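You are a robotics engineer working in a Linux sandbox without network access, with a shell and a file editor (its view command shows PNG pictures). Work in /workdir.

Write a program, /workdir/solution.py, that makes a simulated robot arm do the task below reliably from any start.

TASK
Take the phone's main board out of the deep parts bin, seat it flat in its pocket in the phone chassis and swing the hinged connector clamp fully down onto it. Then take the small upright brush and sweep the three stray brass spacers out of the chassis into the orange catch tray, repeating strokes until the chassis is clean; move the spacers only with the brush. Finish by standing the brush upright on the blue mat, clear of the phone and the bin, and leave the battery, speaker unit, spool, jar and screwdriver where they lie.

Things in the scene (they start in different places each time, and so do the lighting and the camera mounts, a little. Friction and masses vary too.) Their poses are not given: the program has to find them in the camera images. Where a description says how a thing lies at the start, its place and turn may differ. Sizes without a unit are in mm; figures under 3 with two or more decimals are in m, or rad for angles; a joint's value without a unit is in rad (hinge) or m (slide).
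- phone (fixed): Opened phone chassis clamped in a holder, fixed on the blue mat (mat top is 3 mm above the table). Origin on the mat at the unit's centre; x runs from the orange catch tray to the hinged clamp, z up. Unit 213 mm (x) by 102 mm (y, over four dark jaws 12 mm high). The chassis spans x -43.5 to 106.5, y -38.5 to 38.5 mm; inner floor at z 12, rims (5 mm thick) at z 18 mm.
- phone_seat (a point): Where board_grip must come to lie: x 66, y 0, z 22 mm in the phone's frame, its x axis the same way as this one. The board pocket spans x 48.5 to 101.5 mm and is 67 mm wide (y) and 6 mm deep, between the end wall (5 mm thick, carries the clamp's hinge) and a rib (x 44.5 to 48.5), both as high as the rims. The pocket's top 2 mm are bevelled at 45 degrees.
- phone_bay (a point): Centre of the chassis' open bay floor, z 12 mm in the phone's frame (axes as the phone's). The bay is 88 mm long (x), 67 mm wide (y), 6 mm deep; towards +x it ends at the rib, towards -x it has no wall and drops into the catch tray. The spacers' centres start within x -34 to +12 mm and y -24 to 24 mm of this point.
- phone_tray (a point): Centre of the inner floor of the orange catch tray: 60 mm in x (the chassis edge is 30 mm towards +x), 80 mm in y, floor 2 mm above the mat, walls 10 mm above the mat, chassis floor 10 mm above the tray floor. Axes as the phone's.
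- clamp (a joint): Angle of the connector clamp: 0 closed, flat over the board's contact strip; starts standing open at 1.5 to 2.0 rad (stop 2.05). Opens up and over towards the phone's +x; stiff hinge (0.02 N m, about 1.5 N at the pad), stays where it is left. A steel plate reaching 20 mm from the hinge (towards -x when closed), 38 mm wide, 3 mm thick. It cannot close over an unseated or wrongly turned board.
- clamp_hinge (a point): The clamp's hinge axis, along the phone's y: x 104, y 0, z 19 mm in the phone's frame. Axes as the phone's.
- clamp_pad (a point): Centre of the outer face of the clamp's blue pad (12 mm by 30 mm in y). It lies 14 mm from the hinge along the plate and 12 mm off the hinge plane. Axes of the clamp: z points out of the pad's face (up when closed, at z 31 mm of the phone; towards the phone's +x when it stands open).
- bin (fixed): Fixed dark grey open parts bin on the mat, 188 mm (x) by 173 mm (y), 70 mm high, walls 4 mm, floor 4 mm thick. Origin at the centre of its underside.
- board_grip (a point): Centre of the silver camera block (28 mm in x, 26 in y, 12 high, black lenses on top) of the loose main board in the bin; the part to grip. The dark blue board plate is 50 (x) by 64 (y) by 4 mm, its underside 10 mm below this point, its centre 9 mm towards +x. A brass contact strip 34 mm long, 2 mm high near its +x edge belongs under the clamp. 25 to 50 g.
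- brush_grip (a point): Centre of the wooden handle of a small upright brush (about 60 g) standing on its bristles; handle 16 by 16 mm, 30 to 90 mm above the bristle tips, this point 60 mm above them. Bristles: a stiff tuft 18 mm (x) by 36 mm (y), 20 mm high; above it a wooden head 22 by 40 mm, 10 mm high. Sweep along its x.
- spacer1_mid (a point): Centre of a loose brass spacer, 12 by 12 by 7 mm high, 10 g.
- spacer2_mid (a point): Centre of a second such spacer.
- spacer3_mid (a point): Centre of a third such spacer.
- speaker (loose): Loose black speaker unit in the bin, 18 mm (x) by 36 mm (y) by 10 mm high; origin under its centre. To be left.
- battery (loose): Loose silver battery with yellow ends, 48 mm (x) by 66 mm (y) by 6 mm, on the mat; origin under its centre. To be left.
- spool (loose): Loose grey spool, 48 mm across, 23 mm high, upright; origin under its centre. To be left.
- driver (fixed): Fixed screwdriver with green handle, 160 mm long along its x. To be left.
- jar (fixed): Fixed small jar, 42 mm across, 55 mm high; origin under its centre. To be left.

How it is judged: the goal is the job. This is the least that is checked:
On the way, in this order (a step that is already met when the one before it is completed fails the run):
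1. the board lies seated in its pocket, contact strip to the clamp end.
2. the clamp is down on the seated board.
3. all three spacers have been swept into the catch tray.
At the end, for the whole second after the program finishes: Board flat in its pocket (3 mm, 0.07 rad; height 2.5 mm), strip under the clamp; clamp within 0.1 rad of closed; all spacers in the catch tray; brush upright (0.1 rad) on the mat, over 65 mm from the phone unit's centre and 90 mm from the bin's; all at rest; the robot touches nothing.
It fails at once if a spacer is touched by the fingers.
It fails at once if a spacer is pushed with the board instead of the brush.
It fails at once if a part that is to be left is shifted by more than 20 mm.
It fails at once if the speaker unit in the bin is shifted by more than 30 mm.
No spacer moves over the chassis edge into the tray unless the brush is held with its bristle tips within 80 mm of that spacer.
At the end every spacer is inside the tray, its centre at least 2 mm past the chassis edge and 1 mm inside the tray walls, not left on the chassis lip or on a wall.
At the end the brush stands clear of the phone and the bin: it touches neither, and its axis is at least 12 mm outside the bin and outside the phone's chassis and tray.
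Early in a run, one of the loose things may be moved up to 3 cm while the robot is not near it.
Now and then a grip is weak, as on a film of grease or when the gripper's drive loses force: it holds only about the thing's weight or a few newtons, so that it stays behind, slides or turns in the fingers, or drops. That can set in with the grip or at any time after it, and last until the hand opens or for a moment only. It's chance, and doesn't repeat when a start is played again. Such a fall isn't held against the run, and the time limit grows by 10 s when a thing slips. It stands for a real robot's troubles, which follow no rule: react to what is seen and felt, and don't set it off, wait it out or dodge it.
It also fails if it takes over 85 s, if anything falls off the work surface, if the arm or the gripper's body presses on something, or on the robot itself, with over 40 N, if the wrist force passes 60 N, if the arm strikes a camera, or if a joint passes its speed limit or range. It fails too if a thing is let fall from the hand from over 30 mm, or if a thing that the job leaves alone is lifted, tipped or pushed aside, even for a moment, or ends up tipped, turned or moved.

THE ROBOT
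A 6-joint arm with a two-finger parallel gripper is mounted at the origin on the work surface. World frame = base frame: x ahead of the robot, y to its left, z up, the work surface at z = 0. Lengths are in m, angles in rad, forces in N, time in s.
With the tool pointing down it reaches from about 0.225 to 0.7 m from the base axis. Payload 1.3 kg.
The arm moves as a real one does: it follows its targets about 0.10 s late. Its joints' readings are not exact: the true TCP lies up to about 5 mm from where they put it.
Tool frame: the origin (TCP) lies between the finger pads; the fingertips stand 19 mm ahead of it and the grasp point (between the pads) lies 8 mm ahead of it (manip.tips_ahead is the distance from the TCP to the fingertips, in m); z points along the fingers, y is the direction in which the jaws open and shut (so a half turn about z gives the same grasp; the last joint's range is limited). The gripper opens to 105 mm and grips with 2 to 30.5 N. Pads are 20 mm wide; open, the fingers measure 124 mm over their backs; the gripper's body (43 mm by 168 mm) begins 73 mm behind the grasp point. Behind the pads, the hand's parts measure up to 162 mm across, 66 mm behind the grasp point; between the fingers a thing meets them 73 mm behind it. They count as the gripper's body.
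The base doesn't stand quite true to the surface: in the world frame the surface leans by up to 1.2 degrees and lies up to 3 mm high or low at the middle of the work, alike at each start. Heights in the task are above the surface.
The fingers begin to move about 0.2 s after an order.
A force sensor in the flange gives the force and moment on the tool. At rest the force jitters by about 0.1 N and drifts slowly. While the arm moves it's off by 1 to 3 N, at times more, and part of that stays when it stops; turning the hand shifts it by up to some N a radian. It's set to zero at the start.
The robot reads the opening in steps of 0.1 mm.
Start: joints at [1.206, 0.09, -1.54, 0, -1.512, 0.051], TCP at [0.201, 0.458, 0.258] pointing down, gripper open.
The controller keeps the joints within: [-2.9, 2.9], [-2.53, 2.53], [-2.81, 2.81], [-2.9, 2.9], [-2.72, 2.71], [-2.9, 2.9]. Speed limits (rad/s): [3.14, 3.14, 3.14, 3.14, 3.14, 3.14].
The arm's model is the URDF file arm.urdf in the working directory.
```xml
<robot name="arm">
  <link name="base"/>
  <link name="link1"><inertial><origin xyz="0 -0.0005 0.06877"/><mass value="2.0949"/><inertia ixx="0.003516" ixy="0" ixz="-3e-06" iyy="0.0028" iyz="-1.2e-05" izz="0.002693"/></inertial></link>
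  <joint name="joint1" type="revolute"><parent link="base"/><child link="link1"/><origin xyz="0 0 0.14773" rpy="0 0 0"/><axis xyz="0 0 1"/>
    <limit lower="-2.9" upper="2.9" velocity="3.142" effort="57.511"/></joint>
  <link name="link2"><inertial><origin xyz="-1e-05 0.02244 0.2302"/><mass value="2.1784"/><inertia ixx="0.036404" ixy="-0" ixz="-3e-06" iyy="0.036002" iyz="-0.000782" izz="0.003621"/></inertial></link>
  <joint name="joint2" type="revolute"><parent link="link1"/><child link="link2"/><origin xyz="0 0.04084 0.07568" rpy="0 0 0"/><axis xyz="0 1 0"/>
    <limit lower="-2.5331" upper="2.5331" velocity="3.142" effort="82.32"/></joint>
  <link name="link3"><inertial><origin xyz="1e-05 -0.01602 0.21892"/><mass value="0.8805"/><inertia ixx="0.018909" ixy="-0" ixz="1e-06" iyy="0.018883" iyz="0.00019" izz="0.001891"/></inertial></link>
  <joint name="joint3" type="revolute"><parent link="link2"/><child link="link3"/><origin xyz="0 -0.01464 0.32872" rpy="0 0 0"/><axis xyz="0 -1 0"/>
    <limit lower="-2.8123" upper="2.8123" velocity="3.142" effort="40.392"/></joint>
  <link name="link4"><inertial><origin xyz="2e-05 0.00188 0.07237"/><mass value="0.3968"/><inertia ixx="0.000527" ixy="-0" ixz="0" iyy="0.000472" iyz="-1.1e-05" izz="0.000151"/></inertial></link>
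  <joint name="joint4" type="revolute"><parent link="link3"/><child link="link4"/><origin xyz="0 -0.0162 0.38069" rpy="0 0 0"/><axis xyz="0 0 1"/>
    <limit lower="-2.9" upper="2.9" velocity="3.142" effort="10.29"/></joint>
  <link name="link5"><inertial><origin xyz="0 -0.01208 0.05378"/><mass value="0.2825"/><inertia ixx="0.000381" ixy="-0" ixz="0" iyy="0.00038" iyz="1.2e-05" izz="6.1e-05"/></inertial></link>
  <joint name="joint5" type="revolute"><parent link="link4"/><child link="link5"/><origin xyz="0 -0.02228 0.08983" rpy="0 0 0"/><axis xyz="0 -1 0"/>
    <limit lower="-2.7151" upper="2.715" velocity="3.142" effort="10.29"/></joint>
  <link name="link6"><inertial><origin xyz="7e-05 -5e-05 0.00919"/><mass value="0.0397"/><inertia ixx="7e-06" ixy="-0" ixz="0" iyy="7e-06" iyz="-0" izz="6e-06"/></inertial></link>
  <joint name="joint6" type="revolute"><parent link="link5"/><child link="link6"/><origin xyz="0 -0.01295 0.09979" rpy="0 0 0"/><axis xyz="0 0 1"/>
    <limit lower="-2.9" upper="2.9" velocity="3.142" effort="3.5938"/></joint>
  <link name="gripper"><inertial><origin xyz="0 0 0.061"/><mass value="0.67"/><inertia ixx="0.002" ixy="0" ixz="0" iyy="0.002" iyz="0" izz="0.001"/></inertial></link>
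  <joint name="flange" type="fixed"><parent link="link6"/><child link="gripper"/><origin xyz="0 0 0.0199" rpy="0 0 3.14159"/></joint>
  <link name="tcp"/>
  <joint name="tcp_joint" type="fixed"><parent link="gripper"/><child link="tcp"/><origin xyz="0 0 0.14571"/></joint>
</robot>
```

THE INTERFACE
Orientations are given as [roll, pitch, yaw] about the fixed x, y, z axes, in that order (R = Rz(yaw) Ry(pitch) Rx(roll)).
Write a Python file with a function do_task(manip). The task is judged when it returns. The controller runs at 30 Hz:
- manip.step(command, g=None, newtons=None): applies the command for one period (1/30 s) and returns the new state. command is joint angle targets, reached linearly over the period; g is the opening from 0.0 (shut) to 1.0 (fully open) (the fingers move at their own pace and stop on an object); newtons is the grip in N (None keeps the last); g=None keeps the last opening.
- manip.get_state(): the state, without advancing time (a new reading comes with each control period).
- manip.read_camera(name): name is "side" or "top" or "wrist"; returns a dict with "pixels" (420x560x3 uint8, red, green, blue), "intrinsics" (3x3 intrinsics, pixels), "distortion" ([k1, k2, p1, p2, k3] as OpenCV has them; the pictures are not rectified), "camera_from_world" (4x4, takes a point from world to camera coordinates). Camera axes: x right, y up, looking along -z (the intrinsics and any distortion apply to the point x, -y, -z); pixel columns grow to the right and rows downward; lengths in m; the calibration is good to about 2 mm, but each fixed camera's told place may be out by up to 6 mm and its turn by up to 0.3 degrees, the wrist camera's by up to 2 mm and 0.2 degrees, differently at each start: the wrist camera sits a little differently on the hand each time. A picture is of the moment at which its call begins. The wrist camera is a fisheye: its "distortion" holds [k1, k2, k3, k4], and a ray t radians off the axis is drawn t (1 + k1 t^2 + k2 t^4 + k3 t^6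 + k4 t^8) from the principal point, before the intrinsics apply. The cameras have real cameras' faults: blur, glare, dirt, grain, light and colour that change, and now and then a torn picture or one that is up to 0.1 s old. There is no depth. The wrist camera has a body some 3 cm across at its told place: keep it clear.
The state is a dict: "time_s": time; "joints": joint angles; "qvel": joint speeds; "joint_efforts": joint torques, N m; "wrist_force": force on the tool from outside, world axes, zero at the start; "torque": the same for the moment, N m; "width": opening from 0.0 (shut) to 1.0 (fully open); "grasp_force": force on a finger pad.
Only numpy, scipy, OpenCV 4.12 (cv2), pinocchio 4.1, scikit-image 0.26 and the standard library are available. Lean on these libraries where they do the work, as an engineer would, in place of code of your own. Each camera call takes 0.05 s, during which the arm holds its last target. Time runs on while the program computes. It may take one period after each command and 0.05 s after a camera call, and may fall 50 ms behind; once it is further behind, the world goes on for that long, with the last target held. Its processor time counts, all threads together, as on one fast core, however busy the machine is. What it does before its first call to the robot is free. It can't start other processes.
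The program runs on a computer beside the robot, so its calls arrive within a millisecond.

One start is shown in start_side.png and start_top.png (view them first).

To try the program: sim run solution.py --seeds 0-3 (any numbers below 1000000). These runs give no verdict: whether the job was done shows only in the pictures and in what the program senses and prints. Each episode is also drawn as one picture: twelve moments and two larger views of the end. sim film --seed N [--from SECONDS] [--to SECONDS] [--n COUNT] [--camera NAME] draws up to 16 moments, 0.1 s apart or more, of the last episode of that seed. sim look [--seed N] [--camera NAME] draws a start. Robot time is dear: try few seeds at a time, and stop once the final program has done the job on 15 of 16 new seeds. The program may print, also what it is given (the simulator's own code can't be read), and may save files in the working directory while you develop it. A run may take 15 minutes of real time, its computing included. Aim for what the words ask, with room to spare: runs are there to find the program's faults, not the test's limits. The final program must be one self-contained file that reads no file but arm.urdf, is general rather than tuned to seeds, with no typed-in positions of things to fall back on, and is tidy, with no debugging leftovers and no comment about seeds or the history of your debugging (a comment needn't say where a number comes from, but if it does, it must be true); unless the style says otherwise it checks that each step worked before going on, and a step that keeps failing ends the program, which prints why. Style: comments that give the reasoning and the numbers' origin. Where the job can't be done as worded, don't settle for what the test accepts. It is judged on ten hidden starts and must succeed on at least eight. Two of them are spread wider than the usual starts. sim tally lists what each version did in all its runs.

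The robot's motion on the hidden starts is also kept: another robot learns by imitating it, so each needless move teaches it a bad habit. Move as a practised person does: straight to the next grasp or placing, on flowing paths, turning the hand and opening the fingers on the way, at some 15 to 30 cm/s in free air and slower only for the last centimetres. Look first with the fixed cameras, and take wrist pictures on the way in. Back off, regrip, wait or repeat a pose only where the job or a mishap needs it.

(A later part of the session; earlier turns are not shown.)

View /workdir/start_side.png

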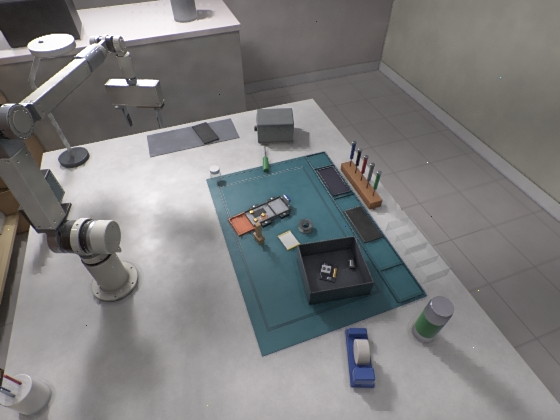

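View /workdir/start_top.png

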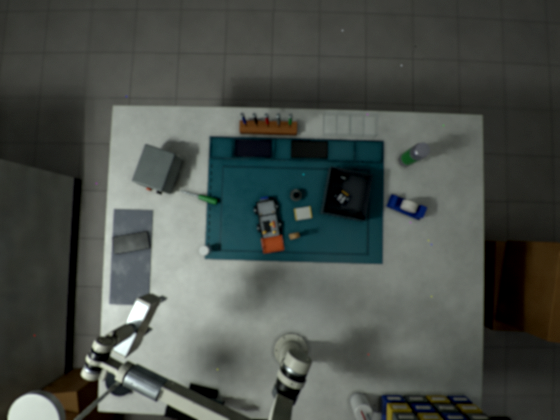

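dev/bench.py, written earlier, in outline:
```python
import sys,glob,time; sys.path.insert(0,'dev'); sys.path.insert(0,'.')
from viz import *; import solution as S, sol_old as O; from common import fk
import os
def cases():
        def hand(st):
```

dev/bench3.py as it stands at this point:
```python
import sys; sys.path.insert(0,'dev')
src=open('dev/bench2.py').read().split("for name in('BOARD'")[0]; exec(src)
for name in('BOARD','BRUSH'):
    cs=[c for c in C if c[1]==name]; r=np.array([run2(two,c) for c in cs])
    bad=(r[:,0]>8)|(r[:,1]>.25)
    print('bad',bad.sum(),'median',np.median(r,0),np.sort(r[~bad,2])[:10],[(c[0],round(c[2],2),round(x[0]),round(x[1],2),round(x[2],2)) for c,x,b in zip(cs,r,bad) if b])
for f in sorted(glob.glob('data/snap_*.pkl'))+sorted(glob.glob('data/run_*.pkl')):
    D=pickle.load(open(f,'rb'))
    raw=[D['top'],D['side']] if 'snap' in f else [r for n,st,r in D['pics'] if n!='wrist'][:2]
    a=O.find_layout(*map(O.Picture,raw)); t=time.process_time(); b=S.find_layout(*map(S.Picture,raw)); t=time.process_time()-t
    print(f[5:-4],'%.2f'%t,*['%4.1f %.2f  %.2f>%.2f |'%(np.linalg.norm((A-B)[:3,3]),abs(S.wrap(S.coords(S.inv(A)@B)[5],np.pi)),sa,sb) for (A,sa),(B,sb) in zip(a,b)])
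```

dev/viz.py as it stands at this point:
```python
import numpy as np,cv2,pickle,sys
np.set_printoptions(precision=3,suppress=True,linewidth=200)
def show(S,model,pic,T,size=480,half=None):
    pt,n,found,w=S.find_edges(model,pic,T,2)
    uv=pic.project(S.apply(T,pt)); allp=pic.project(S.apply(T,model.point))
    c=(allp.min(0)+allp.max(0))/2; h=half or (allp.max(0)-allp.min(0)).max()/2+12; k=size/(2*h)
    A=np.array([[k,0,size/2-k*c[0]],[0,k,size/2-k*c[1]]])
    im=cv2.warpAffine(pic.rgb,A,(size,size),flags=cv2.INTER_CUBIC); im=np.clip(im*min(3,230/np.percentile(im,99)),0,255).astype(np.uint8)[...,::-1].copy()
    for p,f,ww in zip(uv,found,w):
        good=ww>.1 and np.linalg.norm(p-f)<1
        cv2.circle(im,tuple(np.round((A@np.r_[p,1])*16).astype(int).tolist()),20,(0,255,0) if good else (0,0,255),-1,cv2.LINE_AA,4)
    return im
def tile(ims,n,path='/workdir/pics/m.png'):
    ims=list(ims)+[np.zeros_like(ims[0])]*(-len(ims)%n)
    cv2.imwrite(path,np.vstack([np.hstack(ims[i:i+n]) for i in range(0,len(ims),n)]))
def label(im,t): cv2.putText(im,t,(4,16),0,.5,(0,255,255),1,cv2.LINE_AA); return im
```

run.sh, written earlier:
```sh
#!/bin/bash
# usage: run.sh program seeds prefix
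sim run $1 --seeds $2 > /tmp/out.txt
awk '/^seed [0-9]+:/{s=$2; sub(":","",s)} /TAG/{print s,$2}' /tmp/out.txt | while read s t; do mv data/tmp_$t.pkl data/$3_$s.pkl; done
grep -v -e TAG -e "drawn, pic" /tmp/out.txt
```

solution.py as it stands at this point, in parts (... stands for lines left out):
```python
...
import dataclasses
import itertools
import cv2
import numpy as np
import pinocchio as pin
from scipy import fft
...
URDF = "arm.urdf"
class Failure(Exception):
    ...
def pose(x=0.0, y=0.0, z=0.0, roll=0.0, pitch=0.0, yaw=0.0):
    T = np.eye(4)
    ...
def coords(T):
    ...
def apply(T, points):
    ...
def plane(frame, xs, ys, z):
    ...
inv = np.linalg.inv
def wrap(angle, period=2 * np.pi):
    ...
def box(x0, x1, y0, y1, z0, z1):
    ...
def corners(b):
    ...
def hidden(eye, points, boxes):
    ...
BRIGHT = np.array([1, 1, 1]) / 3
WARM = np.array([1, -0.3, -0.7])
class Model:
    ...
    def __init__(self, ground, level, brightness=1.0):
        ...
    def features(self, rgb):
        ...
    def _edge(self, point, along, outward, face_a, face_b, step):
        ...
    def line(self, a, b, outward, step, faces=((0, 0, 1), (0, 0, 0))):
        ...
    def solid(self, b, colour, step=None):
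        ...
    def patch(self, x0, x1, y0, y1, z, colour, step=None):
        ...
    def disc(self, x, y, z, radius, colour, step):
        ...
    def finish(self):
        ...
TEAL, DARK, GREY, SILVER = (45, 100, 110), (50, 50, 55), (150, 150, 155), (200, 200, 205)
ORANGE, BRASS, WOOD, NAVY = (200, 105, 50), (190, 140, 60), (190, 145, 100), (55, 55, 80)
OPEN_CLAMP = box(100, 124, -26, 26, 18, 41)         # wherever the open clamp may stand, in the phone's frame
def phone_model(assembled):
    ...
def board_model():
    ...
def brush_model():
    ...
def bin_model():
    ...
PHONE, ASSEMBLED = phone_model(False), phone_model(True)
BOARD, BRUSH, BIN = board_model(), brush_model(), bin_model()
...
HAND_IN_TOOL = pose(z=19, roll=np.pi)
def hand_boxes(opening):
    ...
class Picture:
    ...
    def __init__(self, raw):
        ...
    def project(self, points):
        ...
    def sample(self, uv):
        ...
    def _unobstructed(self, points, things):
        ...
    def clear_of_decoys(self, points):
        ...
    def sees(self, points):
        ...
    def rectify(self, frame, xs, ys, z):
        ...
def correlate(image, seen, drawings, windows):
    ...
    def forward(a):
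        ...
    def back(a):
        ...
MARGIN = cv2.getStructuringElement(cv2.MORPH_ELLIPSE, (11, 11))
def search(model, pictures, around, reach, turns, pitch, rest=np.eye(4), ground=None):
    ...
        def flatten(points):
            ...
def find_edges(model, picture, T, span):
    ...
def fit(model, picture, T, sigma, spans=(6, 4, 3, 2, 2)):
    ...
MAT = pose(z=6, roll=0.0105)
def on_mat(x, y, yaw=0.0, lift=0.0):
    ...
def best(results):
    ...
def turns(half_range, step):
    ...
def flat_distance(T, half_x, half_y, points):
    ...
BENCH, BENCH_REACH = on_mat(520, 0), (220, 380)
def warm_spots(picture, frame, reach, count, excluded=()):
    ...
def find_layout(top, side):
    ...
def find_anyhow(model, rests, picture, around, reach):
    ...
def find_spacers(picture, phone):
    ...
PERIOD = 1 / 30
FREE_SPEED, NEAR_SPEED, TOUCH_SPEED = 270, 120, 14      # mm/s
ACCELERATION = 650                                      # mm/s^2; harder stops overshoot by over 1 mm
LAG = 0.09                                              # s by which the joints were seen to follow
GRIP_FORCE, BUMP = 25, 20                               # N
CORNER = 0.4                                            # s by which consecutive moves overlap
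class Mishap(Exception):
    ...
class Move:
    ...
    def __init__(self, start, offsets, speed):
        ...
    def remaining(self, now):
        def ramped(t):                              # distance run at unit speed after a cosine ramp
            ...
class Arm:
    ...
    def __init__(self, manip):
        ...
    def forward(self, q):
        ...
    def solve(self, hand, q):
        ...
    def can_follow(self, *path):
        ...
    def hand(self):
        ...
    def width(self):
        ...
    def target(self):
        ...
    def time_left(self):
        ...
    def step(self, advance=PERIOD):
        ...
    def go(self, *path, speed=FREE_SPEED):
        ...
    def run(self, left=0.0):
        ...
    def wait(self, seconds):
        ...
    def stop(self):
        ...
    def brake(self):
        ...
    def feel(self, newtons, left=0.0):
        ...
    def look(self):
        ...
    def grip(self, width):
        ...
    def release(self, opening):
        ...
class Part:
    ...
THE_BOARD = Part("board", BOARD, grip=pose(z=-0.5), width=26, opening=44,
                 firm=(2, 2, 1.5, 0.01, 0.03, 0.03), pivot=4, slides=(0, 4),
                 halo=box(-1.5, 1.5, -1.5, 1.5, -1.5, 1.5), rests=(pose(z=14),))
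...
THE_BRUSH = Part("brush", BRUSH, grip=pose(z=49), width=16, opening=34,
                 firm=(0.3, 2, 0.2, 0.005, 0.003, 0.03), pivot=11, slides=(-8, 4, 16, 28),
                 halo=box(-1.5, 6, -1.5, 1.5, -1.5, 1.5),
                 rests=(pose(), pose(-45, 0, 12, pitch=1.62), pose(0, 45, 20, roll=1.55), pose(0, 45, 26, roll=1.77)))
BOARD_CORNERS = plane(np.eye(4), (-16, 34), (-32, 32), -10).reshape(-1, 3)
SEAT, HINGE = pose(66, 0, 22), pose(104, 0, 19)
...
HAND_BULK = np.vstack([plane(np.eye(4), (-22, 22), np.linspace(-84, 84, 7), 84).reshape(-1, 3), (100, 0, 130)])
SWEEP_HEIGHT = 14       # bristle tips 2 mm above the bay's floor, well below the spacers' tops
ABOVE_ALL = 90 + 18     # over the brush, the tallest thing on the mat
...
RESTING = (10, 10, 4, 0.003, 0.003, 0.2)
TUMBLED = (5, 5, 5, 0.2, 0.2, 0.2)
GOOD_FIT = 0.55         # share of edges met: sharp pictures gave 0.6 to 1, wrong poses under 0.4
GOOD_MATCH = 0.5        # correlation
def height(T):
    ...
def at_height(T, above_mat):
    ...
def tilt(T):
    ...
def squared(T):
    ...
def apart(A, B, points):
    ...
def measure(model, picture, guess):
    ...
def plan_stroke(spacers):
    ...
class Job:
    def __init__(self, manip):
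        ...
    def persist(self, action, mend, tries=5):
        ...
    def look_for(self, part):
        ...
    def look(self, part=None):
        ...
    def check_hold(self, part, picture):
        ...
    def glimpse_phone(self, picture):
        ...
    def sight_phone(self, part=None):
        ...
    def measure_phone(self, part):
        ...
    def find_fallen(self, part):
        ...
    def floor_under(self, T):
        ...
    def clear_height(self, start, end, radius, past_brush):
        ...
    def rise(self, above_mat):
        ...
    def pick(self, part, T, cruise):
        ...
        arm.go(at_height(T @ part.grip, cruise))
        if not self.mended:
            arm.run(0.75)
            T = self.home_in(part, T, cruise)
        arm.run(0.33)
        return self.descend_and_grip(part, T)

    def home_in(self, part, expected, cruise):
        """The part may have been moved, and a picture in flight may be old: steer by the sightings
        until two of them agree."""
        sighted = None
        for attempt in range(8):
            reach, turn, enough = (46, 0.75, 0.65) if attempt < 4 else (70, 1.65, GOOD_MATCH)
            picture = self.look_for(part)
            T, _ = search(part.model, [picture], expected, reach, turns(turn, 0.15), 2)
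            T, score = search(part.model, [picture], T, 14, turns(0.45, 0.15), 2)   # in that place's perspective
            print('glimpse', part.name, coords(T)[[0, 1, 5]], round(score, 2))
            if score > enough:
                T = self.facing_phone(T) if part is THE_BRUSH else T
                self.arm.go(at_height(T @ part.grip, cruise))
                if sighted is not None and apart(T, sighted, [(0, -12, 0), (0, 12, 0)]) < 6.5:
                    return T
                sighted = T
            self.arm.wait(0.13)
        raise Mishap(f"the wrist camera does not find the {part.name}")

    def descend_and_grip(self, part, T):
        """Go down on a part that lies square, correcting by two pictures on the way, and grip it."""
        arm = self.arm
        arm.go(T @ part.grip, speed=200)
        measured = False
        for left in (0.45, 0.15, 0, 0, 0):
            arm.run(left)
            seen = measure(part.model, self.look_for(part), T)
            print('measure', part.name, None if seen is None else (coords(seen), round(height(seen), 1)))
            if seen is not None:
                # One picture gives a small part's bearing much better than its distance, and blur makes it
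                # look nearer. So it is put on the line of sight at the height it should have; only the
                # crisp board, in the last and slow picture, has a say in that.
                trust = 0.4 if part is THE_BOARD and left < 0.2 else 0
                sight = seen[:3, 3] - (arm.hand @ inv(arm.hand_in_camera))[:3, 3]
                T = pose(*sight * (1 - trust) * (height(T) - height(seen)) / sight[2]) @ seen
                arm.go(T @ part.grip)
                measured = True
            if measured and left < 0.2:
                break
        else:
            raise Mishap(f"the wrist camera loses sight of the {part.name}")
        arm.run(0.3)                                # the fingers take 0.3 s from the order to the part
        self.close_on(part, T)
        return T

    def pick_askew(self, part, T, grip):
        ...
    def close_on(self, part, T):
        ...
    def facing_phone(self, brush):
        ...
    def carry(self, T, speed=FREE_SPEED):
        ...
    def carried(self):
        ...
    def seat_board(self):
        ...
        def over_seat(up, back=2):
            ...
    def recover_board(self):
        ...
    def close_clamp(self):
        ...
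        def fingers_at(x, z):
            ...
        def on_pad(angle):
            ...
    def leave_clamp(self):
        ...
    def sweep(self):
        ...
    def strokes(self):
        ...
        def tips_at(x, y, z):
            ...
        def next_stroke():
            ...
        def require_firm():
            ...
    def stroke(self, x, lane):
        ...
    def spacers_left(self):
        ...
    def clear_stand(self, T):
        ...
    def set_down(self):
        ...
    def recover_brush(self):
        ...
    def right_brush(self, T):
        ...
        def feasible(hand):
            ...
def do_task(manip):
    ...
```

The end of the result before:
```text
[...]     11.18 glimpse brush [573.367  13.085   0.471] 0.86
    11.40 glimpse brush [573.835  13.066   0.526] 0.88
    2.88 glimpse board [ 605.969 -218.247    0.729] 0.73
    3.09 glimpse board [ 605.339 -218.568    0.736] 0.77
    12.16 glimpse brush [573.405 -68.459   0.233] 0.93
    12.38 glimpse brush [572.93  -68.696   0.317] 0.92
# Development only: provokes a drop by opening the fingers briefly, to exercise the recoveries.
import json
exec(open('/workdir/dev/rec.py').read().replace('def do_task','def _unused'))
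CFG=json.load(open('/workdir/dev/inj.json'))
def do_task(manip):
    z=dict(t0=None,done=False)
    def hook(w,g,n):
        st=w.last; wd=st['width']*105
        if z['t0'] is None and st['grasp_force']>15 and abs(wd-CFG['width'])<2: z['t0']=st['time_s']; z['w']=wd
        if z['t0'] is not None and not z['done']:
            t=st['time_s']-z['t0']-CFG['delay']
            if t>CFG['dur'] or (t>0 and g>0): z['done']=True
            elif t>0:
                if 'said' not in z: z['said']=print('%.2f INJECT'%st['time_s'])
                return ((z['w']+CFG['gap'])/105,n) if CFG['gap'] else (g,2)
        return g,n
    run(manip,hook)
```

```bash
cd /workdir && mv data/bench.pkl data/bench0.pkl && cat > dev/bench3.py <<'E'
import sys; sys.path.insert(0,'dev')
from bench import *
C=pickle.load(open('data/bench0.pkl','rb'))+[c for c in C if int(c[0])>30 or c[0]=='26']
for name in('BOARD','BRUSH'):
    cs=[c for c in C if c[1]==name]; model=getattr(S,name)
    d={c[0]:S.coords(S.inv(c[8])@c[6]) for c in cs}
    print(name,[(k,round(np.hypot(*v[:2])),round(S.wrap(v[5],np.pi),2)) for k,v in d.items()])
    for c in cs:
        seed,name,t,r,hic,w,exp,ph,truth=c
        p=S.Picture(r); p.hand=S.inv(p.from_world)@hic; p.blockers.append((p.hand,S.hand_boxes(w)))
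        if name=='BRUSH': p.decoys.append((ph,[S.box(-113,-38,-49,49,0,10)]))
        T,_=S.search(model,[p],exp,46,S.turns(.3,.15),2); T,s=S.search(model,[p],T,14,S.turns(.15,.15),2)
        T2,met=S.fit(model,p,T,S.RESTING)
        e=lambda T:(lambda d:np.array([np.hypot(*d[:2]),abs(S.wrap(d[5],np.pi))]))(S.coords(S.inv(truth)@T))
        if s<.78 or e(T)[0]>5 or e(T)[1]>.2: print(seed,'%.2f'%t,e(T),'%.2f'%s,e(T2),'%.2f'%met)
E
python3 dev/bench3.py | sed 's/np.float64//g'
```

```text
BOARD [('0', 7, (0.15)), ('1', 13, (0.03)), ('10', 1, (0.04)), ('11', 7, (0.02)), ('12', 8, (0.04)), ('13', 7, (0.0)), ('14', 9, (0.02)), ('15', 4, (0.06)), ('16', 3, (0.01)), ('17', 12, (0.02)), ('18', 8, (0.04)), ('19', 8, (0.06)), ('2', 6, (0.06)), ('20', 4, (-0.0)), ('21', 9, (0.06)), ('22', 3, (0.05)), ('23', 3, (-0.01)), ('24', 11, (0.11)), ('25', 7, (0.13)), ('26', 9, (-0.03)), ('27', 3, (0.02)), ('28', 9, (-0.07)), ('29', 4, (-0.0)), ('3', 1, (-0.02)), ('30', 6, (-0.01)), ('4', 7, (-0.13)), ('5', 6, (0.06)), ('6', 6, (-0.04)), ('7', 2, (0.02)), ('8', 4, (-0.25)), ('9', 8, (0.0)), ('31', 8, (0.01)), ('32', 12, (0.07)), ('33', 6, (0.0)), ('34', 435, (0.81)), ('35', 5, (0.0))]
4 1.75 [0.744 0.001] 0.74 [0.753 0.005] 0.74
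4 1.97 [0.585 0.008] 0.77 [3.373 0.013] 0.48
31 2.88 [2.101 0.017] 0.76 [1.631 0.011] 0.59
34 1.57 [433.537   0.36 ] 0.61 [431.504   0.474] 0.20
34 1.78 [433.12   0.36] 0.57 [431.463   0.388] 0.16
35 2.88 [1.356 0.013] 0.74 [1.685 0.014] 0.66
35 3.09 [1.206 0.001] 0.77 [1.395 0.016] 0.79
BRUSH [('0', 22, (0.03)), ('1', 30, (-0.08)), ('10', 27, (0.08)), ('11', 24, (-0.03)), ('12', 8, (0.02)), ('13', 34, (0.04)), ('14', 27, (-0.04)), ('15', 27, (-0.0)), ('16', 18, (0.01)), ('17', 25, (-0.03)), ('18', 22, (0.05)), ('19', 18, (-0.02)), ('2', 10, (-0.02)), ('20', 24, (0.01)), ('21', 37, (-0.09)), ('22', 25, (0.03)), ('23', 28, (0.01)), ('24', 37, (0.12)), ('25', 25, (0.05)), ('26', 26, (0.04)), ('27', 32, (0.0)), ('28', 17, (0.11)), ('29', 25, (-0.05)), ('3', 23, (0.0)), ('30', 22, (-0.01)), ('4', 26, (0.1)), ('5', 23, (-0.03)), ('6', 27, (-0.06)), ('7', 14, (0.03)), ('8', 19, (-0.02)), ('9', 19, (-0.04)), ('31', 14, (-0.19)), ('32', 29, (-0.03)), ('33', 17, (0.04)), ('34', 18, (0.02)), ('35', 24, (0.03))]
1 12.10 [14.456  0.373] 0.62 [7.78  0.646] 0.49
13 12.10 [5.898 0.071] 0.57 [0.99  0.158] 0.64
13 12.32 [78.822  0.41 ] 0.45 [78.465  0.66 ] 0.24
15 11.30 [2.143 0.111] 0.65 [4.392 0.077] 0.90
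15 11.52 [6.095 0.031] 0.54 [0.356 0.044] 0.89
2 10.70 [60.176  0.327] 0.04 [60.176  0.327] 0.00
21 10.50 [1.134 0.16 ] 0.54 [1.039 0.078] 0.79
21 10.72 [1.111 0.196] 0.68 [0.641 0.082] 0.73
26 11.47 [2.631 0.317] 0.60 [3.74  0.051] 0.58
26 11.68 [2.815 0.184] 0.61 [2.004 0.055] 0.53
26 11.90 [1.777 0.189] 0.65 [0.841 0.022] 0.63
26 12.12 [1.528 0.184] 0.75 [0.494 0.004] 0.87
26 12.33 [1.589 0.116] 0.65 [0.537 0.006] 0.76
28 10.50 [0.817 0.096] 0.69 [1.465 0.059] 0.64
28 10.72 [2.153 0.015] 0.68 [0.619 0.098] 0.56
29 11.53 [1.014 0.138] 0.77 [4.509 0.001] 0.85
5 12.52 [14.584  0.299] 0.55 [16.347  0.478] 0.38
5 12.73 [14.801  0.479] 0.44 [8.594 0.681] 0.18
8 11.50 [2.476 0.273] 0.82 [1.193 0.024] 0.83
26 11.49 [3.079 0.32 ] 0.62 [3.572 0.066] 0.46
26 11.71 [3.65  0.193] 0.62 [3.601 0.019] 0.50
26 11.93 [5.797 0.09 ] 0.64 [0.851 0.033] 0.72
26 12.14 [1.223 0.045] 0.75 [0.894 0.009] 0.89
26 12.36 [41.951  0.088] 0.57 [41.091  0.212] 0.29
26 12.57 [3.86  0.249] 0.66 [3.116 0.262] 0.46
```

```bash
cd /workdir && python3 - <<'E'
s=open('solution.py').read()
old=s[s.index("    def home_in("):s.index("    def descend_and_grip(")]
new='''    def home_in(self, part, expected, cruise):
        """The part may have been moved, and a picture in flight may be old: steer by the sightings
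        until two of them agree."""
        sighted = None
        for attempt in range(8):
            reach, turn = (46, 0.3) if attempt < 4 else (70, 1.65)
            picture = self.look_for(part)
            T, _ = search(part.model, [picture], expected, reach, turns(turn, 0.15), 2)
            T, score = search(part.model, [picture], T, 14, turns(0.15, 0.15), 2)   # in that place's perspective
            print('glimpse', part.name, coords(T)[[0, 1, 5]], round(score, 2))
            # The battery's yellow ends have matched up to 0.65, so a weak match must also fit by its edges.
            met = 1.0
            if score < 0.75:
                T, met = fit(part.model, picture, T, RESTING)
            if score > GOOD_MATCH and met > GOOD_FIT:
                T = at_height(T, height(expected))
                T = self.facing_phone(T) if part is THE_BRUSH else T
                self.arm.go(at_height(T @ part.grip, cruise))
                if sighted is not None and apart(T, sighted, [(0, -12, 0), (0, 12, 0)]) < 6.5:
                    return T
                sighted = T
            self.arm.wait(0.13)
        raise Mishap(f"the wrist camera does not find the {part.name}")

'''
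s=s.replace(old,new)
open('solution.py','w').write(s)
E
cat dev/snap.py; python3 - <<'E'
import sys; sys.path.insert(0,'dev'); sys.path.insert(0,'.')
from viz import *; import solution as S, sol_old as O
D=pickle.load(open('data/run_34.pkl','rb')); raw=[r for n,st,r in D['pics'] if n!='wrist'][:2]
for M in(O,S): print([(S.coords(T)[[0,1,5]],round(s,2)) for T,s in M.find_layout(*map(M.Picture,raw))])
tile([r['pixels'][...,::-1] for r in raw],2)
E
```

View /workdir/pics/m.png

```text
import pickle, time
def do_task(manip):
    d={n:manip.read_camera(n) for n in ['top','side','wrist']}; d['state']=manip.get_state()
    t=time.time_ns(); print('TAG',t); pickle.dump(d,open('/workdir/data/tmp_%d.pkl'%t,'wb'))
[(array([ 551.071, -240.51 ,    0.063]), 0.94), (array([ 537.555, -216.407,    0.048]), 0.35), (array([ 611.044, -245.667,    1.255]), 0.45), (array([590.395,   4.804,   0.511]), 0.82)]
[(array([ 551.094, -240.283,    0.068]), 0.93), (array([487.175, 149.576,   0.02 ]), 0.59), (array([460.91 , 161.533,   0.388]), 0.78), (array([590.309,   4.813,   0.504]), 0.93)]
```

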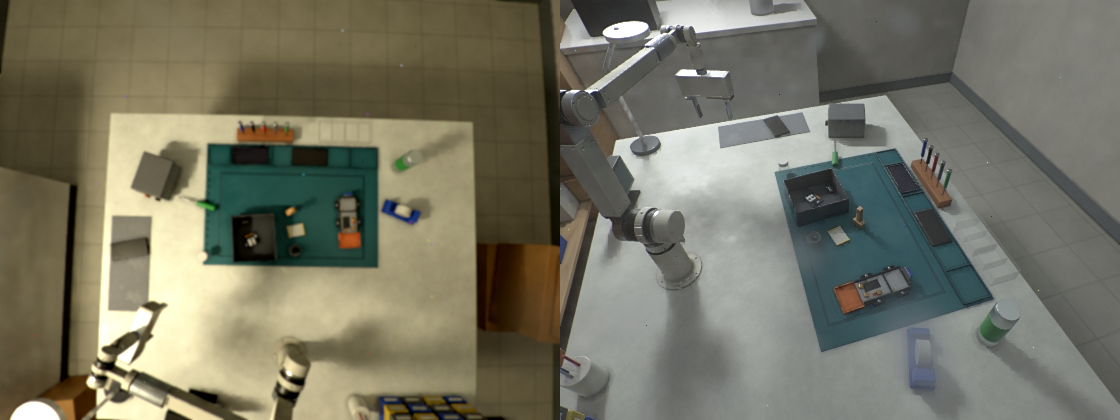

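```bash
cd /workdir && dev/run.sh dev/snap.py 36-75 snap | grep -c ran; cat > dev/marg.py <<'E'
import sys,glob,time; sys.path.insert(0,'dev'); sys.path.insert(0,'.')
from viz import *; import solution as S
import re
out=[]
for f in sorted(glob.glob('data/snap_*.pkl'))+[f'data/run_{i}.pkl' for i in range(24,36)]:
    D=pickle.load(open(f,'rb'))
    both=[S.Picture(r) for r in([D['top'],D['side']] if 'snap' in f else [r for n,st,r in D['pics'] if n!='wrist'][:2])]
    out.append((int(re.findall(r'\d+',f)[0]),both))
out.sort(key=lambda x:x[0])
if __name__=='__main__':
  corr=S.correlate
  for seed,both in out:
    rec=[]
    S.correlate=lambda *a:(rec.append(corr(*a)),rec[-1])[1]
    L=S.find_layout(*both); txt=[]
    for k,px in((0,6),(3,8),(6,3)):
        m=rec[k].max(0); i,j=np.unravel_index(m.argmax(),m.shape); I,J=np.indices(m.shape)
        if k==6:
            t=rec[k].max((1,2)); a=t.argmax(); d=np.abs((np.arange(24)-a+12)%24-12); txt.append('%.2f/%.2f'%(t[a],t[d>2].max()))
        else: txt.append('%.2f/%.2f'%(m.max(),m[np.hypot(I-i,J-j)*px>60].max()))
    print(seed,*txt,*[f'{np.round(S.coords(T)[[0,1,5]],2)} {sc:.2f} |' for T,sc in L])
E
python3 dev/marg.py
```

```text
40
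0 0.92/0.69 0.68/0.41 0.78/0.62 [ 548.31 -117.88   -0.23] 0.90 | [633.45 180.24   0.12] 0.60 | [622.95 192.45   0.75] 0.78 | [630.25 -17.44  -0.71] 0.94 |
1 0.92/0.68 0.65/0.43 0.85/0.65 [572.06 116.96   0.18] 0.85 | [ 617.03 -229.41   -0.04] 0.58 | [ 579.73 -209.54   -0.32] 0.85 | [562.06  13.56   0.16] 0.79 |
2 0.94/0.68 0.75/0.45 0.87/0.69 [ 546.63 -163.75   -0.19] 0.90 | [639.61 164.51  -0.11] 0.62 | [616.9  171.8   -0.14] 0.87 | [477.56  61.49   0.39] 0.91 |
3 0.93/0.68 0.66/0.42 0.78/0.58 [554.38 159.39   0.04] 0.79 | [ 491.57 -114.65   -0.04] 0.61 | [ 448.1  -111.61   -0.06] 0.78 | [573.56  24.53   0.4 ] 0.87 |
4 0.94/0.63 0.71/0.45 0.78/0.60 [ 542.21 -190.93   -0.2 ] 0.91 | [521.69 145.35  -0.02] 0.49 | [493.7  168.81  -0.25] 0.78 | [601.76   1.19   0.66] 0.90 |
5 0.93/0.67 0.66/0.39 0.84/0.69 [548.64 182.99  -0.11] 0.88 | [ 566.89 -244.81   -0.18] 0.58 | [ 559.   -236.71   -0.18] 0.84 | [488.26  48.03   0.02] 0.90 |
6 0.94/0.69 0.69/0.39 0.86/0.64 [ 562.93 -104.08   -0.06] 0.93 | [509.24 174.45  -0.08] 0.63 | [469.3  173.53  -0.81] 0.86 | [603.71  22.04  -0.32] 0.94 |
7 0.93/0.66 0.76/0.42 0.81/0.64 [562.99 220.52  -0.12] 0.85 | [ 527.31 -228.13   -0.04] 0.71 | [ 496.97 -227.36   -0.46] 0.81 | [498.01 -83.4   -1.15] 0.89 |
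8 0.92/0.69 0.62/0.47 0.75/0.62 [ 582.35 -177.9     0.13] 0.90 | [612.89 115.81  -0.13] 0.60 | [582.07 122.11  -0.59] 0.75 | [424.4  -25.18  -0.81] 0.91 |
9 0.89/0.60 0.76/0.43 0.83/0.64 [489.48 219.56   0.11] 0.82 | [ 600.69 -126.19    0.2 ] 0.61 | [ 579.88 -120.32   -0.5 ] 0.83 | [488.75  65.29   0.03] 0.82 |
10 0.95/0.64 0.71/0.40 0.83/0.59 [ 522.77 -244.92   -0.16] 0.91 | [539.16 128.54   0.15] 0.61 | [523.33 135.08   0.33] 0.83 | [663.02  12.6    0.68] 0.91 |
11 0.91/0.64 0.57/0.37 0.87/0.61 [ 529.53 -279.08   -0.21] 0.90 | [491.1  149.78  -0.27] 0.51 | [461.09 154.86  -0.04] 0.87 | [584.23 -97.11  -0.93] 0.89 |
12 0.94/0.68 0.76/0.39 0.90/0.67 [519.14 250.1   -0.15] 0.90 | [ 530.94 -109.24    0.06] 0.64 | [ 521.93 -117.61   -0.44] 0.90 | [652.48  71.67   0.44] 0.90 |
13 0.94/0.69 0.80/0.44 0.86/0.64 [551.19 186.25  -0.12] 0.83 | [ 563.77 -149.87   -0.24] 0.61 | [ 559.39 -143.13   -0.8 ] 0.86 | [429.69 -24.92   0.7 ] 0.93 |
14 0.94/0.70 0.74/0.42 0.82/0.66 [564.28 132.68   0.15] 0.80 | [ 620.67 -182.96    0.13] 0.55 | [ 600.64 -167.85    0.34] 0.82 | [436.93  32.84   0.76] 0.65 |
15 0.95/0.65 0.68/0.39 0.87/0.64 [ 530.71 -251.49   -0.21] 0.91 | [537.24 110.49  -0.25] 0.56 | [529.68 127.58  -0.18] 0.87 | [497.8  -72.72  -1.1 ] 0.94 |
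16 0.93/0.67 0.74/0.44 0.90/0.68 [509.01 215.03  -0.08] 0.91 | [ 619.38 -161.55    0.19] 0.53 | [ 604.62 -164.87   -0.28] 0.90 | [698.47   6.97   0.55] 0.83 |
17 0.94/0.69 0.73/0.42 0.86/0.64 [ 526.88 -158.67   -0.06] 0.91 | [503.05 194.52   0.09] 0.56 | [457.08 197.42  -0.44] 0.86 | [636.48  38.24   0.2 ] 0.92 |
18 0.92/0.65 0.77/0.44 0.82/0.64 [541.85 242.83  -0.18] 0.84 | [ 508.06 -220.54   -0.11] 0.69 | [ 472.76 -224.57    0.49] 0.82 | [626.36  57.16  -0.07] 0.70 |
19 0.93/0.67 0.78/0.47 0.80/0.63 [566.98 191.12  -0.2 ] 0.75 | [ 552.6  -180.35   -0.09] 0.67 | [ 538.12 -156.33   -0.18] 0.80 | [465.3   38.55  -0.8 ] 0.81 |
20 0.93/0.69 0.75/0.35 0.83/0.62 [512.78 139.97  -0.  ] 0.78 | [ 501.3  -183.43    0.04] 0.67 | [ 470.78 -172.51   -0.19] 0.83 | [654.91  25.58  -0.51] 0.92 |
21 0.95/0.67 0.67/0.38 0.87/0.62 [ 525.58 -133.04   -0.21] 0.88 | [593.16 109.69  -0.29] 0.58 | [568.89 109.7    0.42] 0.87 | [456.3  -18.83   0.32] 0.87 |
22 0.83/0.64 0.78/0.43 0.87/0.60 [551.49 187.48   0.05] 0.85 | [ 544.97 -115.18    0.4 ] 0.69 | [ 515.39 -120.58    0.43] 0.87 | [692.47  67.65  -0.74] 0.95 |
23 0.94/0.64 0.44/0.37 0.83/0.63 [ 490.24 -217.38   -0.18] 0.92 | [479.68 207.54  -0.03] 0.46 | [447.25 219.79  -0.67] 0.83 | [580.7    2.31   0.44] 0.92 |
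24 0.92/0.64 0.62/0.35 0.70/0.65 [488.56 130.88  -0.05] 0.72 | [ 589.02 -244.43   -0.05] 0.60 | [ 568.33 -238.33    0.58] 0.70 | [509.94  22.26  -0.49] 0.79 |
25 0.87/0.61 0.69/0.34 0.85/0.64 [ 482.56 -244.34   -0.06] 0.90 | [509.19 140.27   0.15] 0.61 | [471.47 148.44  -0.07] 0.85 | [481.41 -72.9    0.32] 0.92 |
26 0.92/0.68 0.67/0.36 0.83/0.62 [ 506.82 -284.02    0.08] 0.91 | [490.8  187.79  -0.  ] 0.53 | [457.83 190.55   0.67] 0.83 | [439.04 -62.03  -0.66] 0.84 |
27 0.92/0.61 0.78/0.45 0.80/0.63 [537.44 234.97  -0.09] 0.86 | [ 544.51 -103.59    0.14] 0.70 | [ 533.94 -109.23    0.69] 0.80 | [581.44  69.59   0.93] 0.88 |
28 0.92/0.68 0.68/0.46 0.79/0.61 [ 532.01 -160.32   -0.21] 0.91 | [520.82 137.21   0.02] 0.61 | [494.19 135.88   0.39] 0.79 | [592.53 -69.08  -0.72] 0.93 |
29 0.93/0.69 0.72/0.34 0.77/0.56 [ 539.95 -275.85   -0.11] 0.92 | [530.18 128.23  -0.13] 0.53 | [492.52 141.65   0.58] 0.77 | [448.99 -48.19   0.44] 0.94 |
30 0.94/0.64 0.71/0.39 0.86/0.63 [ 530.66 -233.81    0.03] 0.91 | [582.07 129.64  -0.3 ] 0.61 | [560.06 127.14   0.27] 0.86 | [465.73 -45.77  -0.  ] 0.92 |
31 0.94/0.68 0.79/0.40 0.82/0.65 [539.83 224.31  -0.04] 0.66 | [ 551.48 -173.89   -0.1 ] 0.70 | [ 524.81 -162.22    0.22] 0.82 | [700.08  93.87  -0.32] 0.78 |
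32 0.88/0.66 0.65/0.34 0.76/0.66 [573.24 216.09  -0.09] 0.85 | [ 540.23 -216.58    0.11] 0.62 | [ 508.92 -219.01    0.37] 0.76 | [422.46  67.76  -0.79] 0.78 |
33 0.94/0.70 0.55/0.39 0.84/0.61 [533.72 158.05  -0.14] 0.86 | [ 483.16 -136.78    0.04] 0.62 | [ 447.31 -134.67   -0.47] 0.84 | [700.79  50.14  -0.55] 0.91 |
34 0.94/0.70 0.55/0.39 0.78/0.61 [ 551.09 -240.28    0.07] 0.93 | [487.17 149.58   0.02] 0.59 | [460.91 161.53   0.39] 0.78 | [590.31   4.81   0.5 ] 0.93 |
35 0.94/0.70 0.82/0.42 0.80/0.60 [532.15 123.45   0.17] 0.76 | [ 612.09 -224.12    0.03] 0.72 | [ 604.85 -212.92    0.78] 0.80 | [549.36 -61.84   0.37] 0.88 |
36 0.95/0.63 0.71/0.38 0.86/0.64 [ 544.25 -268.93   -0.05] 0.92 | [642.16 140.37  -0.09] 0.53 | [603.59 138.88   0.19] 0.86 | [ 583.2  -112.17   -0.69] 0.92 |
37 0.88/0.65 0.80/0.40 0.80/0.64 [532.3  135.66   0.08] 0.87 | [ 628.94 -166.02   -0.16] 0.72 | [ 595.29 -139.36   -0.59] 0.80 | [690.76  29.63  -0.44] 0.94 |
38 0.93/0.68 0.69/0.36 0.87/0.66 [ 517.47 -117.77    0.06] 0.88 | [535.54 156.71  -0.01] 0.58 | [511.42 143.61   0.31] 0.87 | [705.71 106.    -0.43] 0.73 |
39 0.92/0.72 0.67/0.40 0.79/0.57 [546.98 146.19  -0.12] 0.81 | [ 608.03 -196.83    0.04] 0.59 | [ 582.84 -174.84   -0.35] 0.79 | [448.12 -61.91  -0.38] 0.81 |
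40 0.94/0.69 0.77/0.36 0.89/0.65 [593.8   91.9   -0.22] 0.86 | [ 518.06 -214.78   -0.04] 0.64 | [ 487.69 -226.37    0.19] 0.89 | [700.89 -95.21  -0.38] 0.84 |
41 0.94/0.68 0.63/0.40 0.86/0.61 [ 538.94 -165.38    0.13] 0.90 | [588.04 193.14  -0.06] 0.54 | [561.21 217.45  -0.34] 0.86 | [679.83  26.96   0.84] 0.91 |
42 0.93/0.65 0.74/0.46 0.80/0.62 [ 546.3  -259.05    0.08] 0.90 | [550.15 109.5   -0.2 ] 0.59 | [526.19 109.71   0.05] 0.80 | [549.97 -58.46  -0.76] 0.92 |
43 0.96/0.68 0.70/0.40 0.83/0.63 [ 569.96 -181.19    0.13] 0.90 | [510.81 184.05  -0.11] 0.51 | [479.06 215.41  -0.32] 0.83 | [567.38   1.46  -1.03] 0.89 |
44 0.94/0.70 0.70/0.44 0.79/0.56 [ 535.52 -217.98    0.19] 0.91 | [596.96 171.81  -0.07] 0.58 | [575.43 194.33   0.63] 0.79 | [679.16 -70.53   0.58] 0.92 |
45 0.93/0.69 0.75/0.43 0.85/0.65 [ 553.12 -211.73    0.13] 0.90 | [556.18 103.84  -0.15] 0.71 | [539.3  110.97   0.14] 0.85 | [530.87 -67.82   0.5 ] 0.92 |
46 0.85/0.65 0.70/0.48 0.63/0.61 [ 505.07 -289.42    0.05] 0.89 | [555.13 130.37  -0.1 ] 0.59 | [530.83 145.66   0.65] 0.63 | [684.33   0.3    0.56] 0.90 |
47 0.89/0.69 0.64/0.53 0.82/0.65 [ 558.1  -217.18   -0.18] 0.89 | [621.84 195.74   0.15] 0.59 | [583.78 211.74   0.2 ] 0.82 | [478.04 -54.39  -0.38] 0.90 |
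48 0.90/0.67 0.67/0.39 0.85/0.63 [ 544.62 -291.28    0.08] 0.93 | [577.21 122.89  -0.06] 0.63 | [540.44 110.42  -0.05] 0.85 | [476.93  -3.07  -0.01] 0.86 |
49 0.93/0.69 0.72/0.46 0.80/0.62 [ 552.73 -245.76    0.04] 0.91 | [633.1 196.2   0.1] 0.50 | [593.77 213.16   0.01] 0.80 | [538.1  -93.06  -0.98] 0.92 |
50 0.86/0.68 0.74/0.68 0.58/0.55 [ 558.44 -252.41    0.21] 0.88 | [540.15 121.25   0.01] 0.65 | [501.73 147.15  -0.28] 0.58 | [ 675.05 -114.15   -0.24] 0.83 |
51 0.95/0.70 0.74/0.53 0.76/0.56 [539.44 152.06  -0.15] 0.89 | [ 645.81 -137.12    0.13] 0.66 | [ 617.94 -112.71   -0.4 ] 0.76 | [556.72  -5.18  -0.02] 0.88 |
52 0.93/0.69 0.76/0.39 0.83/0.60 [562.89 168.31  -0.23] 0.86 | [ 509.79 -189.31   -0.26] 0.70 | [ 494.9  -165.71   -0.8 ] 0.83 | [558.4   24.08  -0.44] 0.92 |
53 0.93/0.67 0.71/0.37 0.86/0.69 [521.78 109.99   0.18] 0.78 | [ 653.43 -240.29    0.04] 0.66 | [ 633.59 -252.14    0.23] 0.86 | [473.19 -29.28  -0.2 ] 0.81 |
54 0.93/0.67 0.71/0.44 0.82/0.60 [592.92  96.13   0.03] 0.87 | [ 619.79 -245.58   -0.06] 0.71 | [ 607.64 -241.63   -0.61] 0.82 | [619.05 -83.44   0.02] 0.92 |
55 0.92/0.65 0.75/0.45 0.86/0.65 [518.68 226.1   -0.13] 0.84 | [ 607.21 -141.82    0.13] 0.62 | [ 580.83 -140.87   -0.46] 0.86 | [574.73 116.56  -0.22] 0.76 |
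56 0.87/0.61 0.57/0.35 0.88/0.66 [ 485.34 -257.63    0.09] 0.90 | [484.34 204.18  -0.01] 0.45 | [449.81 187.23   0.55] 0.88 | [578.16  21.68   0.27] 0.89 |
57 0.92/0.68 0.69/0.45 0.80/0.58 [ 548.32 -134.28   -0.08] 0.89 | [569.77 121.95  -0.13] 0.56 | [540.31 116.2    0.59] 0.80 | [607.27 -31.23   0.83] 0.91 |
58 0.93/0.69 0.73/0.43 0.87/0.69 [521.19 244.63  -0.14] 0.89 | [645.77 -97.04   0.  ] 0.49 | [636.86 -95.25   0.59] 0.87 | [619.32  62.39  -0.49] 0.87 |
59 0.94/0.70 0.82/0.41 0.80/0.60 [572.46 156.45  -0.07] 0.81 | [ 520.27 -209.58    0.1 ] 0.71 | [ 505.59 -205.97   -0.41] 0.80 | [609.3  -46.61  -0.93] 0.88 |
60 0.87/0.63 0.58/0.34 0.68/0.62 [491.   234.41   0.19] 0.76 | [ 552.22 -234.42    0.13] 0.55 | [ 525.07 -236.76    0.34] 0.68 | [642.1  -54.16  -0.66] 0.79 |
61 0.90/0.67 0.68/0.47 0.62/0.61 [565.83 186.98   0.07] 0.86 | [ 614.89 -191.65    0.23] 0.69 | [ 591.66 -186.39    0.43] 0.62 | [535.56  79.12  -0.42] 0.77 |
62 0.93/0.64 0.58/0.39 0.83/0.59 [541.85 191.44  -0.11] 0.88 | [ 476.57 -179.47   -0.  ] 0.63 | [ 428.51 -158.     -0.43] 0.83 | [551.72 -39.65   0.33] 0.76 |
63 0.93/0.68 0.70/0.41 0.80/0.63 [512.83 145.46   0.01] 0.87 | [ 518.37 -171.84    0.08] 0.65 | [ 498.73 -173.49   -0.34] 0.80 | [676.74  93.36   0.46] 0.93 |
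64 0.92/0.68 0.77/0.46 0.86/0.67 [561.16 239.59  -0.1 ] 0.89 | [ 608.26 -181.28    0.09] 0.63 | [ 574.87 -182.74    0.36] 0.86 | [635.49  14.92   0.09] 0.88 |
65 0.87/0.63 0.57/0.54 0.78/0.63 [499.28 245.98  -0.16] 0.83 | [527.69 -90.91   0.08] 0.59 | [486.37 -98.41   0.66] 0.78 | [508.79  84.34  -0.37] 0.89 |
66 0.92/0.61 0.60/0.55 0.80/0.66 [498.68 185.82   0.05] 0.79 | [ 502.78 -162.98    0.16] 0.37 | [511.63 -88.74  -0.09] 0.80 | [448.41  49.27   0.97] 0.76 |
67 0.90/0.68 0.59/0.33 0.85/0.61 [520.5   79.28  -0.09] 0.90 | [ 620.71 -210.2     0.11] 0.62 | [ 606.71 -221.51    0.6 ] 0.85 | [683.53 -14.24  -0.85] 0.93 |
68 0.93/0.70 0.61/0.56 0.88/0.67 [ 580.97 -116.08    0.05] 0.90 | [498.32 155.25   0.02] 0.56 | [460.83 139.79   0.65] 0.88 | [444.92  12.89   0.81] 0.90 |
69 0.90/0.68 0.55/0.43 0.86/0.65 [ 588.38 -129.86    0.1 ] 0.89 | [642.61 116.8   -0.08] 0.53 | [629.17 127.07   0.59] 0.86 | [674.   -26.92   1.01] 0.83 |
70 0.94/0.70 0.72/0.39 0.86/0.59 [ 511.63 -223.53    0.2 ] 0.92 | [530.96 172.11  -0.13] 0.59 | [486.44 168.39  -0.64] 0.86 | [457.45   9.11   0.06] 0.89 |
71 0.90/0.61 0.73/0.47 0.85/0.62 [ 487.47 -200.86    0.05] 0.90 | [581.31  72.25  -0.3 ] 0.57 | [544.75 103.41  -0.55] 0.85 | [453.35 -88.88   0.07] 0.91 |
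72 0.87/0.67 0.74/0.40 0.80/0.63 [533.14 108.45  -0.18] 0.87 | [ 569.51 -211.02   -0.19] 0.63 | [ 563.46 -188.92    0.09] 0.80 | [695.6  -19.9   -0.32] 0.90 |
73 0.93/0.71 0.80/0.42 0.82/0.65 [563.46  94.72   0.21] 0.89 | [ 577.23 -214.93   -0.14] 0.71 | [ 550.28 -221.45   -0.19] 0.82 | [541.38 -11.82  -0.36] 0.82 |
74 0.93/0.70 0.78/0.42 0.88/0.64 [517.18 169.22   0.06] 0.73 | [ 636.23 -145.17    0.2 ] 0.56 | [ 612.61 -146.27    0.42] 0.88 | [537.07  68.4    1.16] 0.62 |
75 0.93/0.68 0.63/0.46 0.83/0.62 [ 529.67 -116.31    0.07] 0.90 | [519.08 139.47   0.1 ] 0.59 | [471.19 140.5   -0.5 ] 0.83 | [649.93   7.45  -0.73] 0.85 |
```

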